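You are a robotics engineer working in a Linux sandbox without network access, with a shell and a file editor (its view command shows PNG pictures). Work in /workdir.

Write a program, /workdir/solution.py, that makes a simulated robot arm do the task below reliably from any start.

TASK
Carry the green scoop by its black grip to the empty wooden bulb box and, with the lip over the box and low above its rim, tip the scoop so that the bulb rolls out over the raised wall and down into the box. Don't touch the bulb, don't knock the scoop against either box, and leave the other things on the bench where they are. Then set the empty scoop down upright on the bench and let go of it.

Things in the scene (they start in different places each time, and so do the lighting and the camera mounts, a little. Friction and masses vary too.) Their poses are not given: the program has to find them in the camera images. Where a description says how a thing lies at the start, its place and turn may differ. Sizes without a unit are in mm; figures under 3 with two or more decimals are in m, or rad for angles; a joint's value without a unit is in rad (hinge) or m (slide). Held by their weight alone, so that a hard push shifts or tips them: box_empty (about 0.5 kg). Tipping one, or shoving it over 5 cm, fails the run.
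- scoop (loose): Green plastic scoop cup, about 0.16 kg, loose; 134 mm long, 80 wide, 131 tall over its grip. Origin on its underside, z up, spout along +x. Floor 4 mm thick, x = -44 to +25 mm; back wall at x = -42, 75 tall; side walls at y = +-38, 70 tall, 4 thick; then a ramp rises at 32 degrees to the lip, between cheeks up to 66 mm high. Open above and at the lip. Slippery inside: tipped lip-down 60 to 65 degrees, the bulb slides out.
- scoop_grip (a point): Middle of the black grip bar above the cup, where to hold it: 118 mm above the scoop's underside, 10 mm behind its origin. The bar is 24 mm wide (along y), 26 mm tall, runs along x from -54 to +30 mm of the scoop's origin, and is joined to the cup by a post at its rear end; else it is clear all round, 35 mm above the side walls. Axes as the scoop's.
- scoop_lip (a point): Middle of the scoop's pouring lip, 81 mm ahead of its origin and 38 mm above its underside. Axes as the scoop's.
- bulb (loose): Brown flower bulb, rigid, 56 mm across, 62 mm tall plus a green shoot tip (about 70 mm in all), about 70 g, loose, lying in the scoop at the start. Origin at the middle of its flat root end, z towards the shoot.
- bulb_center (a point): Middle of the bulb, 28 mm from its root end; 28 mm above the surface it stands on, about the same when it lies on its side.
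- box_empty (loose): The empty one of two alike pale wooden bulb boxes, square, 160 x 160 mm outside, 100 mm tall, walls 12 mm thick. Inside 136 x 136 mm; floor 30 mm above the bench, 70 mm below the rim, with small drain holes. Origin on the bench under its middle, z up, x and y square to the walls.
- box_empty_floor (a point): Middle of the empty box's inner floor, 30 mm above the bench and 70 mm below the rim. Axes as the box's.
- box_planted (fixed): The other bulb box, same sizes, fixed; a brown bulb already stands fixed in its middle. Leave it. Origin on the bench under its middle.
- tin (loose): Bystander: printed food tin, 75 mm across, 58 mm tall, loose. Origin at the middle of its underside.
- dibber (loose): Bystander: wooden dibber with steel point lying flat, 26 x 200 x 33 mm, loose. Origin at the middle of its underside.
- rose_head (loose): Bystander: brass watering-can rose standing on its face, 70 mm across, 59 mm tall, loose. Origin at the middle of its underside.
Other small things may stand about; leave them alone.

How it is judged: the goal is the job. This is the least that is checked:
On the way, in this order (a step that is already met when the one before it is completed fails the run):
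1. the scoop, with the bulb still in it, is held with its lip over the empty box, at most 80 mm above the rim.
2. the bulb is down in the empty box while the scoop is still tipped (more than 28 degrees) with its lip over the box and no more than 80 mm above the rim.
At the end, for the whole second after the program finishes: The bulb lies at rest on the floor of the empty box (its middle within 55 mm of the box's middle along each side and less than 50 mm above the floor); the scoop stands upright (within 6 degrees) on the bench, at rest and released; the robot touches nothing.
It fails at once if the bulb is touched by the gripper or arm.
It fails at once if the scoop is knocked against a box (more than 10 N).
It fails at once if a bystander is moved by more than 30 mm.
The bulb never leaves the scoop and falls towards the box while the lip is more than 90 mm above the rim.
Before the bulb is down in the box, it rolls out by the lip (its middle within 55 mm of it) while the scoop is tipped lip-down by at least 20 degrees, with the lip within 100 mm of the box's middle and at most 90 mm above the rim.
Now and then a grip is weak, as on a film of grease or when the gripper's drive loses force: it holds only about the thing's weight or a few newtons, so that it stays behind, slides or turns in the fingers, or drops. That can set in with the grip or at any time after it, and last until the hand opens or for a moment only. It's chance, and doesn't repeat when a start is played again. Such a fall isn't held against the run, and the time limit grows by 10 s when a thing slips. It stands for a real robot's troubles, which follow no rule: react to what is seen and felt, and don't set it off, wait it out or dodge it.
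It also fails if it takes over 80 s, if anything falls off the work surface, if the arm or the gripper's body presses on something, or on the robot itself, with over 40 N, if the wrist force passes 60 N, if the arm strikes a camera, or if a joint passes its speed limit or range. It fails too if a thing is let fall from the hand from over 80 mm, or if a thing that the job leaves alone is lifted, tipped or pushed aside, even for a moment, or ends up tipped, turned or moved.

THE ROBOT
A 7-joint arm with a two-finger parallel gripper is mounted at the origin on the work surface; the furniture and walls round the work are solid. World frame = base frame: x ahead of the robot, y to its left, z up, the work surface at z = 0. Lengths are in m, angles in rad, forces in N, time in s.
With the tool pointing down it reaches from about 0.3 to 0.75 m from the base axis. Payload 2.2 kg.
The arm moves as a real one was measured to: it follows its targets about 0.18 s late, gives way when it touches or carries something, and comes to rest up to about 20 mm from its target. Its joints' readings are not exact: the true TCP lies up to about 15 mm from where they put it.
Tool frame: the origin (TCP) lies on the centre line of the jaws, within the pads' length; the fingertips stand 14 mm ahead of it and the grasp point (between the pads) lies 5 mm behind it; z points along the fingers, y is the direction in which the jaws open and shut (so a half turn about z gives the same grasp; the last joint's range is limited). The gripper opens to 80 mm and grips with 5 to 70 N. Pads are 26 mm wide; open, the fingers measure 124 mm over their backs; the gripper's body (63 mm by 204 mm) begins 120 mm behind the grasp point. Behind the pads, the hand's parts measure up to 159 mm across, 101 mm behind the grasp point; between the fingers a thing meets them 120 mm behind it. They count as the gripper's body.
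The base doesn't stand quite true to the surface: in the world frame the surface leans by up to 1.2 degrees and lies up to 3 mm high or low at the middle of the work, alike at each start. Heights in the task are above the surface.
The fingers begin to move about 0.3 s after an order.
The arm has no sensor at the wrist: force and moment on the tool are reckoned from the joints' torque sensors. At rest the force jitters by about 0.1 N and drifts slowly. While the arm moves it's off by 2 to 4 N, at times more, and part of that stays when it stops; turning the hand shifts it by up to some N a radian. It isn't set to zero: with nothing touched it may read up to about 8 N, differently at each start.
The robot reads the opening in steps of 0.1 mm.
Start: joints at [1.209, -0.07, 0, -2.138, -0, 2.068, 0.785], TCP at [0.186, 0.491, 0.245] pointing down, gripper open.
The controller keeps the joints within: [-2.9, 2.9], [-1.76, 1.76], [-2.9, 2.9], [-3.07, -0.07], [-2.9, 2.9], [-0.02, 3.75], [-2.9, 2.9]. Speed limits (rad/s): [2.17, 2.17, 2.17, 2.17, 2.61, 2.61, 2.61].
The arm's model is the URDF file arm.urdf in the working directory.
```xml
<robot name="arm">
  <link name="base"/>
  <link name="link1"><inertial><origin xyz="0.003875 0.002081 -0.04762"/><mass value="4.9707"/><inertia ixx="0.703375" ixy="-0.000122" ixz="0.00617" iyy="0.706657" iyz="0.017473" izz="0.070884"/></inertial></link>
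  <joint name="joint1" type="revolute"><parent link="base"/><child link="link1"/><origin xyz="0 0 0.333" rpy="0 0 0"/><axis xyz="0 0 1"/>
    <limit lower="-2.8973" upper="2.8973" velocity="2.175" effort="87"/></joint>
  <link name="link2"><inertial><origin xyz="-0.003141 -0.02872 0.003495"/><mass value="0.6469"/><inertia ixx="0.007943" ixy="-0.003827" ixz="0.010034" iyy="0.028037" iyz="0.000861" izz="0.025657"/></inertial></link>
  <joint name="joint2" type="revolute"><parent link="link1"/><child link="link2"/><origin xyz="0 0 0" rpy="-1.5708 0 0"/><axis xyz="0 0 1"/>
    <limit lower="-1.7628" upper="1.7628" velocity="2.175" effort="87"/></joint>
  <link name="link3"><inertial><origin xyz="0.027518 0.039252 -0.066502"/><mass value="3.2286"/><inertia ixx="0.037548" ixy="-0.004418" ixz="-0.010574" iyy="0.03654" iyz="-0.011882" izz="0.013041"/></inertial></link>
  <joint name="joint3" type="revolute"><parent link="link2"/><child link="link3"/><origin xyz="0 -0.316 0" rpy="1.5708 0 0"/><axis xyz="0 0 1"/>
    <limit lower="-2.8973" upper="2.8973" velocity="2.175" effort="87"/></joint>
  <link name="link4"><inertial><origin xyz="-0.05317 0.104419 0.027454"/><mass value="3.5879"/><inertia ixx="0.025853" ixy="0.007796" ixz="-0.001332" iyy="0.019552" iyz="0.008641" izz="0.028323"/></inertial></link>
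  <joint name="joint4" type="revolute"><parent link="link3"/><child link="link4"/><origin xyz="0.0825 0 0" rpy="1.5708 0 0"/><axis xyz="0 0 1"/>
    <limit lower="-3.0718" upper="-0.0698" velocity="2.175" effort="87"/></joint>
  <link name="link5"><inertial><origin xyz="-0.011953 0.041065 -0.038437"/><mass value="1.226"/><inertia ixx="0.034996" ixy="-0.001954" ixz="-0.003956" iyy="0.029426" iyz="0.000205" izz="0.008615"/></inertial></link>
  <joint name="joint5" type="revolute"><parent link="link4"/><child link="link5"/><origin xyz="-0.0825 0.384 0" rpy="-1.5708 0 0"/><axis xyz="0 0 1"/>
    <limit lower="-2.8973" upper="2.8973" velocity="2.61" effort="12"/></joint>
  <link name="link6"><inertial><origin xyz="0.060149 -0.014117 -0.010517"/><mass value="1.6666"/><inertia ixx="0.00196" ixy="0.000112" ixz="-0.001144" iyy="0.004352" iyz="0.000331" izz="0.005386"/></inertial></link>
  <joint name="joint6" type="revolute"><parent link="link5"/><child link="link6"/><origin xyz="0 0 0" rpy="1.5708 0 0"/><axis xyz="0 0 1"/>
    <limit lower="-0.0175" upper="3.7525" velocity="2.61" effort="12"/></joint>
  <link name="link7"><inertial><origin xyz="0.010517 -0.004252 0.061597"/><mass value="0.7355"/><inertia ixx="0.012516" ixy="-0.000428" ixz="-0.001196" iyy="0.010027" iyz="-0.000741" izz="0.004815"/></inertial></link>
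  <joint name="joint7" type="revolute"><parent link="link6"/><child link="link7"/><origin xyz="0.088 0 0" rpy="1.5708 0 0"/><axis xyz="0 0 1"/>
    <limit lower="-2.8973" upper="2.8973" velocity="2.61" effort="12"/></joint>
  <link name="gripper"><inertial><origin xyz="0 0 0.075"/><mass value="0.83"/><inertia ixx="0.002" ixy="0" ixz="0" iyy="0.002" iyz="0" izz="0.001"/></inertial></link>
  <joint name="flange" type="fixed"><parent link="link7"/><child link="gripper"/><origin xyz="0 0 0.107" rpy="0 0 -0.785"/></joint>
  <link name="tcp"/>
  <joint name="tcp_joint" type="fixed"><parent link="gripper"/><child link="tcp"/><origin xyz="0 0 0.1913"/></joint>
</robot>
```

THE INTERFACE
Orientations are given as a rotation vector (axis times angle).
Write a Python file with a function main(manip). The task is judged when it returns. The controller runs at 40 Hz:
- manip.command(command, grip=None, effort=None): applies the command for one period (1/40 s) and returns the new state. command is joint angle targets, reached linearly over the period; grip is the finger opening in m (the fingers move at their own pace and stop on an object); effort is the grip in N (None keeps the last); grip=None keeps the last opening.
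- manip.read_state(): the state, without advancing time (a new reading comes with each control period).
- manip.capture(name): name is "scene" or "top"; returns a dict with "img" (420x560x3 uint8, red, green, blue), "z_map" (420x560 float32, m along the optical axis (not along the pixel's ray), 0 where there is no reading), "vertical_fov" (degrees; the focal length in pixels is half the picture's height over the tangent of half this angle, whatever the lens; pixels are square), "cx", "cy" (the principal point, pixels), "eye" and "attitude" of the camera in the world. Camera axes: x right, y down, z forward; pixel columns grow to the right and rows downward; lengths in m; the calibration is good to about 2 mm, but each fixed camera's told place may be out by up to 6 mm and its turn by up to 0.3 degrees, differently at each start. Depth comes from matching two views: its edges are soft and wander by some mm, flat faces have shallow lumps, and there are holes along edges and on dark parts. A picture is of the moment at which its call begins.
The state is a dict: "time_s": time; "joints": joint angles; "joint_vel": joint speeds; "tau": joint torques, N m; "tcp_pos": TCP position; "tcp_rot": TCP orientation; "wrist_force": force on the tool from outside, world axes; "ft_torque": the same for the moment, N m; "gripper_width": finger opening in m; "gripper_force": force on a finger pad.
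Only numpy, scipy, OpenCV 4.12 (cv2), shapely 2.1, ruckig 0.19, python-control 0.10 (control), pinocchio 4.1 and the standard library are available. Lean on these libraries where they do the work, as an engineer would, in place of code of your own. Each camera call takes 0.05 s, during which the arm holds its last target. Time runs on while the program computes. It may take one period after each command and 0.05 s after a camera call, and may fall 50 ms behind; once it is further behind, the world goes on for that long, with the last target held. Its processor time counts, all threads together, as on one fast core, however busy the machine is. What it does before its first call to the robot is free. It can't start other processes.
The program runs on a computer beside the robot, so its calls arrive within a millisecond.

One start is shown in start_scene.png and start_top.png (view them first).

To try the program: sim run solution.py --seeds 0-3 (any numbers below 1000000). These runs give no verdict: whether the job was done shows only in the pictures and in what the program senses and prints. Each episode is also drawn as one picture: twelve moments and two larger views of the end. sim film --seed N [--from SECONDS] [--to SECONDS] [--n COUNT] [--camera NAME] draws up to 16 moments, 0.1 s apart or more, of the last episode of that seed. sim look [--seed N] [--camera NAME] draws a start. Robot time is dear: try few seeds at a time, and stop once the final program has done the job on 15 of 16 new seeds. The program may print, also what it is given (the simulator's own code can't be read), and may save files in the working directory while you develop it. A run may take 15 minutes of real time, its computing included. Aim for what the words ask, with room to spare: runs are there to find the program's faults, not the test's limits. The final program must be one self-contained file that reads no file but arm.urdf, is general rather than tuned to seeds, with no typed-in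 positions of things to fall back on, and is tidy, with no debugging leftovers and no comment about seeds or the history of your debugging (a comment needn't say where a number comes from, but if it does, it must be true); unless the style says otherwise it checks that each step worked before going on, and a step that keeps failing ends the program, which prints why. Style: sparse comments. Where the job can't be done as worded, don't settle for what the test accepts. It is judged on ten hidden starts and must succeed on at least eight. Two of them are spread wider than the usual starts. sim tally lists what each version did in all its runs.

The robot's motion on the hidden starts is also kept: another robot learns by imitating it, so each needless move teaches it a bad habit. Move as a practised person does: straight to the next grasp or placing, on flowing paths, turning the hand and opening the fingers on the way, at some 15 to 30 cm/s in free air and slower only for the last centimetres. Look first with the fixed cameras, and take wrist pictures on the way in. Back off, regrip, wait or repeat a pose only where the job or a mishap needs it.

View /workdir/start_scene.png

View /workdir/start_top.png

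```bash
cd /workdir; ls -la; sim --help; which python python3; python3 -c "import cv2,pinocchio,scipy;print('ok')"; nproc
```

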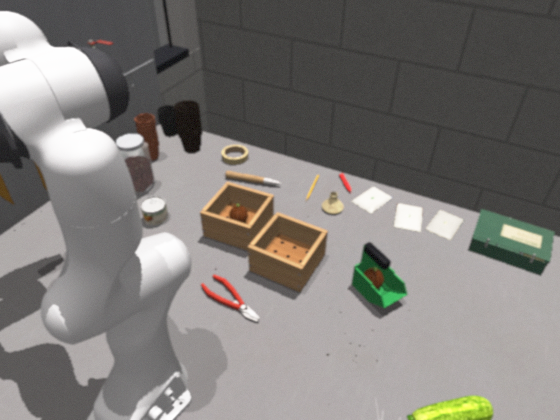

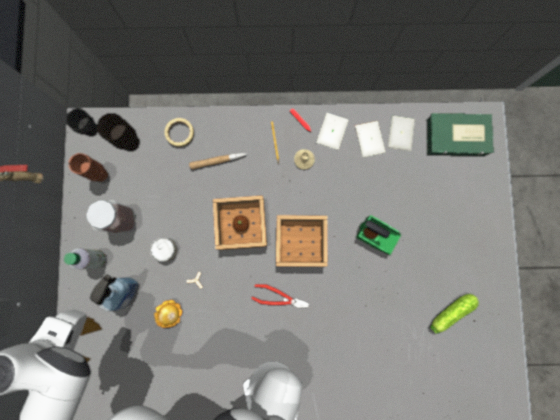

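```text
total 732
drwxr-xr-x  3 agent agent   4096 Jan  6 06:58 .
drwxr-xr-x 23 root  root    4096 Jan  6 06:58 ..
-rw-r--r--  1 agent agent   3568 Jan  1  1970 arm.urdf
drwxr-xr-x  2 agent agent   4096 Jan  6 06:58 pics
-rw-r--r--  1 agent agent 361467 Jan  1  1970 start_scene.png
-rw-r--r--  1 agent agent 365230 Jan  1  1970 start_top.png
usage: sim [-h] {run,look,film,tally} ...

positional arguments:
  {run,look,film,tally}

options:
  -h, --help            show this help message and exit
/bin/python
/bin/python3
ok
4
```

```bash
cd /workdir; for c in run look film tally; do sim $c --help; done; ls pics; python3 -c "import matplotlib; print('mpl')"; sim look --seed 1 --camera top
```

```text
usage: sim run [-h] [--seeds SEEDS] [--film] program

positional arguments:
  program

options:
  -h, --help     show this help message and exit
  --seeds SEEDS
  --film
usage: sim look [-h] [--seed SEED] [--camera CAMERA]

options:
  -h, --help       show this help message and exit
  --seed SEED
  --camera CAMERA
usage: sim film [-h] [--seed SEED] [--from START] [--to STOP] [--n N]
                [--camera CAMERA]

options:
  -h, --help       show this help message and exit
  --seed SEED
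  --from START
  --to STOP
  --n N
  --camera CAMERA
usage: sim tally [-h] [program]

positional arguments:
  program

options:
  -h, --help  show this help message and exit
mpl
picture: /workdir/pics/look_1.png
```

```bash
cd /workdir; mkdir -p data; cat > grab.py <<'E'
import pickle, os, numpy as np
def main(manip):
    s=manip.read_state()
    d={'state':s}
    for n in ('top','scene'):
        d[n]=[manip.capture(n) for _ in range(3)]
    k=len(os.listdir('data'))
    pickle.dump(d,open('data/g_%d_%d.pkl'%(k,os.getpid()),'wb'))
    print(k,{a:(np.round(b,4)) for a,b in s.items()})
    for n in ('top','scene'):
        print({a:b for a,b in d[n][0].items() if a not in('img','z_map')})
E
sim run grab.py --seeds 0-11; ls data pics
```

```text
seed 0: ran (1.6 s)
  peaks (forces smoothed over 0.04 s; joint_speed as a share of its limit): {'wrist_N': 0.03, 'joint_speed': 0.0}
  printed:
    2 {'time_s': np.float64(0.0), 'joints': array([ 1.209 , -0.0663,  0.    , -2.1392, -0.    ,  2.0678,  0.785 ]), 'joint_vel': array([-0.001 , -0.0001, -0.0007, -0.0002,  0.0005,  0.0019,  0.0002]), 'tau': array([  0.9502, -29.9513,   0.8907,  23.4143,   0.8555,   2.2002,
            -0.0997]), 'tcp_pos': array([0.1855, 0.4903, 0.2426]), 'tcp_rot': array([ 2.5825,  1.7839, -0.0065]), 'wrist_force': array([ 1.8136,  1.4153, -2.2386]), 'ft_torque': array([ 0.1783, -0.4068, -0.1135]), 'gripper_force': np.float64(0.0), 'gripper_width': np.float64(0.0804)}
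    {'vertical_fov': 52.953090623617896, 'cx': 279.84144269441924, 'cy': 209.43735943573122, 'eye': array([ 0.40667364, -0.01037166,  1.40067604]), 'attitude': array([-2.15989892,  2.15403748, -0.13686112])}
    {'vertical_fov': 49.9758274305365, 'cx': 285.0974781427233, 'cy': 208.3447786733923, 'eye': array([-0.31617573, -0.47480212,  0.94150557]), 'attitude': array([-1.98715538,  1.2669058 , -0.54496884])}
seed 1: ran (1.68 s, 0.08 s of it while the program computed)
  peaks (forces smoothed over 0.04 s; joint_speed as a share of its limit): {'wrist_N': 0.03, 'joint_speed': 0.0}
  printed:
    0 {'time_s': np.float64(0.0), 'joints': array([ 1.209 , -0.0663,  0.    , -2.1392,  0.    ,  2.0679,  0.785 ]), 'joint_vel': array([-0.0009,  0.0004,  0.0014,  0.0008,  0.0007,  0.001 ,  0.0005]), 'tau': array([  0.6748, -29.0523,   0.6354,  24.1503,   0.5607,   3.0077,
            -0.1017]), 'tcp_pos': array([0.1855, 0.4903, 0.2425]), 'tcp_rot': array([ 2.5825,  1.7839, -0.0065]), 'wrist_force': array([-0.3613, -2.8255, -0.6171]), 'ft_torque': array([-0.115 ,  0.0315, -0.1107]), 'gripper_force': np.float64(0.0), 'gripper_width': np.float64(0.0804)}
    {'vertical_fov': 52.953090623617896, 'cx': 279.84144269441924, 'cy': 209.43735943573122, 'eye': array([ 0.40648754, -0.02105913,  1.39618313]), 'attitude': array([-2.1510105 ,  2.19244381, -0.11525767])}
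    {'vertical_fov': 49.9758274305365, 'cx': 285.0974781427233, 'cy': 208.3447786733923, 'eye': array([-0.30002765, -0.45641919,  0.94432313]), 'attitude': array([-2.00012276,  1.23588599, -0.56404951])}
seed 2: ran (1.6 s)
  peaks (forces smoothed over 0.04 s; joint_speed as a share of its limit): {'wrist_N': 0.03, 'joint_speed': 0.0}
  printed:
    3 {'time_s': np.float64(0.0), 'joints': array([ 1.209 , -0.0663,  0.    , -2.1392, -0.    ,  2.0679,  0.785 ]), 'joint_vel': array([ 0.0008,  0.0008,  0.0009, -0.001 ,  0.0005,  0.0005,  0.0002]), 'tau': array([ 1.06800e-01, -3.01023e+01,  6.47000e-02,  2.41681e+01,
            4.14300e-01,  2.71340e+00,  9.10000e-03]), 'tcp_pos': array([0.1855, 0.4903, 0.2425]), 'tcp_rot': array([ 2.5825,  1.7839, -0.0065]), 'wrist_force': array([-0.1541,  0.137 , -2.314 ]), 'ft_torque': array([0.0705, 0.1613, 0.002 ]), 'gripper_force': np.float64(0.0), 'gripper_width': np.float64(0.0804)}
    {'vertical_fov': 52.953090623617896, 'cx': 279.84144269441924, 'cy': 209.43735943573122, 'eye': array([ 0.39251768, -0.02860374,  1.42493062]), 'attitude': array([-2.12365074,  2.18761465, -0.12608263])}
    {'vertical_fov': 49.9758274305365, 'cx': 285.0974781427233, 'cy': 208.3447786733923, 'eye': array([-0.32091263, -0.47510806,  0.95005807]), 'attitude': array([-2.01070598,  1.23742156, -0.56418568])}
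seed 3: ran (1.6 s)
  peaks (forces smoothed over 0.04 s; joint_speed as a share of its limit): {'wrist_N': 0.03, 'joint_speed': 0.0}
  printed:
    1 {'time_s': np.float64(0.0), 'joints': array([ 1.209 , -0.0663, -0.    , -2.1392,  0.    ,  2.0679,  0.785 ]), 'joint_vel': array([ 0.0002,  0.001 , -0.    , -0.0007,  0.    , -0.0005,  0.0001]), 'tau': array([ 6.06800e-01, -2.77958e+01,  5.50700e-01,  2.17285e+01,
            6.50400e-01,  2.05240e+00, -6.20000e-03]), 'tcp_pos': array([0.1855, 0.4903, 0.2425]), 'tcp_rot': array([ 2.5825,  1.7839, -0.0065]), 'wrist_force': array([1.1169, 0.9735, 2.0145]), 'ft_torque': array([ 0.1303, -0.1162, -0.0242]), 'gripper_force': np.float64(0.0), 'gripper_width': np.float64(0.0804)}
    {'vertical_fov': 52.953090623617896, 'cx': 279.84144269441924, 'cy': 209.43735943573122, 'eye': array([ 0.40781012, -0.02902637,  1.4199754 ]), 'attitude': array([-2.14991418,  2.17735084, -0.11327623])}
    {'vertical_fov': 49.9758274305365, 'cx': 285.0974781427233, 'cy': 208.3447786733923, 'eye': array([-0.31139581, -0.46343492,  0.95441023]), 'attitude': array([-2.03394998,  1.1922698 , -0.57186005])}
seed 4: ran (1.6 s)
  peaks (forces smoothed over 0.04 s; joint_speed as a share of its limit): {'wrist_N': 0.03, 'joint_speed': 0.0}
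  printed:
    4 {'time_s': np.float64(0.0), 'joints': array([ 1.209 , -0.0663,  0.    , -2.1392,  0.    ,  2.0679,  0.785 ]), 'joint_vel': array([-0.0002, -0.0001, -0.0003,  0.0001,  0.0004, -0.    ,  0.    ]), 'tau': array([ -1.2332, -29.3407,  -1.2717,  24.3327,  -0.1579,   3.2161,
            -0.2313]), 'tcp_pos': array([0.1855, 0.4903, 0.2426]), 'tcp_rot': array([ 2.5825,  1.7839, -0.0065]), 'wrist_force': array([-3.8887, -1.2149, -0.6649]), 'ft_torque': array([-0.1373,  0.5924, -0.2253]), 'gripper_force': np.float64(0.0), 'gripper_width': np.float64(0.0804)}
    {'vertical_fov': 52.953090623617896, 'cx': 279.84144269441924, 'cy': 209.43735943573122, 'eye': array([ 0.4087061 , -0.02285004,  1.39279812]), 'attitude': array([-2.12275103,  2.19305933, -0.14458477])}
    {'vertical_fov': 49.9758274305365, 'cx': 285.0974781427233, 'cy': 208.3447786733923, 'eye': array([-0.30500416, -0.45263328,  0.96593971]), 'attitude': array([-2.0214254 ,  1.25327112, -0.56237517])}
seed 5: ran (1.6 s)
  peaks (forces smoothed over 0.04 s; joint_speed as a share of its limit): {'wrist_N': 0.03, 'joint_speed': 0.0}
  printed:
    5 {'time_s': np.float64(0.0), 'joints': array([ 1.209 , -0.0663,  0.    , -2.1392,  0.    ,  2.0678,  0.785 ]), 'joint_vel': array([-0.0005, -0.0006,  0.0005, -0.0002,  0.0005, -0.0012, -0.0006]), 'tau': array([ -0.0387, -29.4196,  -0.0945,  24.0641,   0.7627,   3.1001,
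             0.2585]), 'tcp_pos': array([0.1855, 0.4902, 0.2425]), 'tcp_rot': array([ 2.5825,  1.7839, -0.0065]), 'wrist_force': array([-0.5374, -1.3513, -0.5757]), 'ft_torque': array([-0.3759,  0.0473,  0.2478]), 'gripper_force': np.float64(0.0), 'gripper_width': np.float64(0.0804)}
    {'vertical_fov': 52.953090623617896, 'cx': 279.84144269441924, 'cy': 209.43735943573122, 'eye': array([ 0.38287427, -0.02268632,  1.42259069]), 'attitude': array([-2.13189522,  2.17441386, -0.14615549])}
    {'vertical_fov': 49.9758274305365, 'cx': 285.0974781427233, 'cy': 208.3447786733923, 'eye': array([-0.30928393, -0.44714325,  0.94284968]), 'attitude': array([-1.97530412,  1.24816346, -0.57426038])}
seed 6: ran (1.6 s)
  peaks (forces smoothed over 0.04 s; joint_speed as a share of its limit): {'wrist_N': 0.03, 'joint_speed': 0.0}
  printed:
    6 {'time_s': np.float64(0.0), 'joints': array([ 1.209 , -0.0663,  0.    , -2.1392, -0.    ,  2.0679,  0.785 ]), 'joint_vel': array([ 0.0002, -0.0002, -0.0002,  0.0002,  0.0002, -0.0001,  0.0002]), 'tau': array([ -0.4439, -28.7215,  -0.4945,  22.1923,   0.5538,   1.9164,
             0.2571]), 'tcp_pos': array([0.1856, 0.4903, 0.2426]), 'tcp_rot': array([ 2.5825,  1.7839, -0.0065]), 'wrist_force': array([0.1161, 2.5406, 0.1116]), 'ft_torque': array([ 0.3644, -0.0259,  0.2522]), 'gripper_force': np.float64(0.0), 'gripper_width': np.float64(0.0804)}
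    {'vertical_fov': 52.953090623617896, 'cx': 279.84144269441924, 'cy': 209.43735943573122, 'eye': array([ 0.39064657, -0.04141062,  1.42354107]), 'attitude': array([-2.18345325,  2.13239351, -0.12441176])}
    {'vertical_fov': 49.9758274305365, 'cx': 285.0974781427233, 'cy': 208.3447786733923, 'eye': array([-0.29866291, -0.44694715,  0.96702211]), 'attitude': array([-1.99299621,  1.26292526, -0.55549694])}
seed 7: ran (1.6 s)
  peaks (forces smoothed over 0.04 s; joint_speed as a share of its limit): {'wrist_N': 0.03, 'joint_speed': 0.0}
  printed:
    7 {'time_s': np.float64(0.0), 'joints': array([ 1.209 , -0.0663,  0.    , -2.1392,  0.    ,  2.0678,  0.785 ]), 'joint_vel': array([ 0.0001,  0.0005,  0.0011, -0.0008,  0.0004,  0.0006, -0.0004]), 'tau': array([ 8.59000e-01, -2.89485e+01,  7.83900e-01,  2.36023e+01,
            7.56700e-01,  2.82150e+00,  1.52000e-02]), 'tcp_pos': array([0.1855, 0.4902, 0.2425]), 'tcp_rot': array([ 2.5825,  1.7839, -0.0066]), 'wrist_force': array([ 0.6635, -1.6611, -0.0623]), 'ft_torque': array([-0.1995, -0.0743,  0.0131]), 'gripper_force': np.float64(0.0), 'gripper_width': np.float64(0.0804)}
    {'vertical_fov': 52.953090623617896, 'cx': 279.84144269441924, 'cy': 209.43735943573122, 'eye': array([ 0.40783496, -0.01213124,  1.3929217 ]), 'attitude': array([-2.16183947,  2.19363049, -0.14607672])}
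    {'vertical_fov': 49.9758274305365, 'cx': 285.0974781427233, 'cy': 208.3447786733923, 'eye': array([-0.33008008, -0.46813157,  0.93834711]), 'attitude': array([-1.96369147,  1.25817131, -0.58018066])}
seed 8: ran (1.6 s)
  peaks (forces smoothed over 0.04 s; joint_speed as a share of its limit): {'wrist_N': 0.03, 'joint_speed': 0.0}
  printed:
    8 {'time_s': np.float64(0.0), 'joints': array([ 1.209 , -0.0663, -0.    , -2.1392,  0.    ,  2.0679,  0.785 ]), 'joint_vel': array([ 0.0001,  0.0004,  0.0002,  0.0001,  0.0003, -0.0006, -0.0009]), 'tau': array([  0.1347, -27.842 ,   0.076 ,  22.6062,   0.5114,   2.6389,
             0.0662]), 'tcp_pos': array([0.1856, 0.4903, 0.2426]), 'tcp_rot': array([ 2.5826,  1.7839, -0.0065]), 'wrist_force': array([-0.5243, -1.2099,  2.0321]), 'ft_torque': array([-0.102 ,  0.1511,  0.0545]), 'gripper_force': np.float64(0.0), 'gripper_width': np.float64(0.0804)}
    {'vertical_fov': 52.953090623617896, 'cx': 279.84144269441924, 'cy': 209.43735943573122, 'eye': array([ 0.3818143 , -0.01622734,  1.41444215]), 'attitude': array([-2.12502326,  2.18589601, -0.16133754])}
    {'vertical_fov': 49.9758274305365, 'cx': 285.0974781427233, 'cy': 208.3447786733923, 'eye': array([-0.33121621, -0.45535457,  0.9615481 ]), 'attitude': array([-1.99454484,  1.23643798, -0.59794172])}
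seed 9: ran (1.6 s)
  peaks (forces smoothed over 0.04 s; joint_speed as a share of its limit): {'wrist_N': 0.03, 'joint_speed': 0.0}
  printed:
    10 {'time_s': np.float64(0.0), 'joints': array([ 1.209 , -0.0663,  0.    , -2.1391, -0.    ,  2.0679,  0.785 ]), 'joint_vel': array([-0.0003,  0.0003,  0.0004, -0.0007,  0.    ,  0.0003,  0.0002]), 'tau': array([-2.70000e-02, -2.87471e+01, -6.52000e-02,  2.31425e+01,
            5.46600e-01,  2.55570e+00, -1.30000e-03]), 'tcp_pos': array([0.1855, 0.4903, 0.2426]), 'tcp_rot': array([ 2.5825,  1.784 , -0.0064]), 'wrist_force': array([-0.5987, -0.2992,  0.1792]), 'ft_torque': array([ 0.0048, -0.001 , -0.0026]), 'gripper_force': np.float64(0.0), 'gripper_width': np.float64(0.0804)}
    {'vertical_fov': 52.953090623617896, 'cx': 279.84144269441924, 'cy': 209.43735943573122, 'eye': array([ 0.38049885, -0.02747435,  1.41981344]), 'attitude': array([-2.15429091,  2.13407816, -0.13240438])}
    {'vertical_fov': 49.9758274305365, 'cx': 285.0974781427233, 'cy': 208.3447786733923, 'eye': array([-0.31964316, -0.44262644,  0.94207225]), 'attitude': array([-1.98297178,  1.27258905, -0.57769978])}
seed 10: ran (1.6 s)
  peaks (forces smoothed over 0.04 s; joint_speed as a share of its limit): {'wrist_N': 0.03, 'joint_speed': 0.0}
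  printed:
    9 {'time_s': np.float64(0.0), 'joints': array([ 1.209 , -0.0663,  0.    , -2.1392,  0.    ,  2.0678,  0.785 ]), 'joint_vel': array([ 0.0008,  0.    ,  0.0005, -0.0001,  0.    , -0.0003, -0.0004]), 'tau': array([ -0.2011, -28.8128,  -0.2713,  21.9957,   1.0609,   2.5536,
             0.5313]), 'tcp_pos': array([0.1855, 0.4903, 0.2425]), 'tcp_rot': array([ 2.5825,  1.7839, -0.0065]), 'wrist_force': array([1.4846, 3.3355, 1.9396]), 'ft_torque': array([-0.6279, -0.033 ,  0.5365]), 'gripper_force': np.float64(0.0), 'gripper_width': np.float64(0.0804)}
    {'vertical_fov': 52.953090623617896, 'cx': 279.84144269441924, 'cy': 209.43735943573122, 'eye': array([ 0.39545408, -0.02641215,  1.42645317]), 'attitude': array([-2.13406738,  2.19647422, -0.14172482])}
    {'vertical_fov': 49.9758274305365, 'cx': 285.0974781427233, 'cy': 208.3447786733923, 'eye': array([-0.32933032, -0.45364631,  0.94028869]), 'attitude': array([-2.0042865 ,  1.22638618, -0.59615378])}
seed 11: ran (1.6 s)
  peaks (forces smoothed over 0.04 s; joint_speed as a share of its limit): {'wrist_N': 0.03, 'joint_speed': 0.0}
  printed:
    11 {'time_s': np.float64(0.0), 'joints': array([ 1.209 , -0.0663, -0.    , -2.1392,  0.    ,  2.0679,  0.785 ]), 'joint_vel': array([-0.0009, -0.0005,  0.    , -0.0004, -0.    , -0.0003, -0.0008]), 'tau': array([ -0.913 , -30.0937,  -1.0048,  23.9336,   0.5617,   2.7083,
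             0.0977]), 'tcp_pos': array([0.1855, 0.4903, 0.2425]), 'tcp_rot': array([ 2.5825,  1.7839, -0.0065]), 'wrist_force': array([-1.5598,  1.5302, -1.9087]), 'ft_torque': array([-0.132 , -0.0327,  0.0837]), 'gripper_force': np.float64(0.0), 'gripper_width': np.float64(0.0804)}
    {'vertical_fov': 52.953090623617896, 'cx': 279.84144269441924, 'cy': 209.43735943573122, 'eye': array([ 0.3840329 , -0.02414423,  1.39392334]), 'attitude': array([-2.15723983,  2.13581456, -0.15322142])}
    {'vertical_fov': 49.9758274305365, 'cx': 285.0974781427233, 'cy': 208.3447786733923, 'eye': array([-0.32904758, -0.45107819,  0.9623334 ]), 'attitude': array([-2.02726361,  1.21665294, -0.57192389])}
12 run
data:
g_0_993.pkl
g_10_1066.pkl
g_11_1082.pkl
g_1_995.pkl
g_2_997.pkl
g_3_996.pkl
g_4_1026.pkl
g_5_1029.pkl
g_6_1037.pkl
g_7_1050.pkl
g_8_1058.pkl
g_9_1069.pkl

pics:
look_1.png
```

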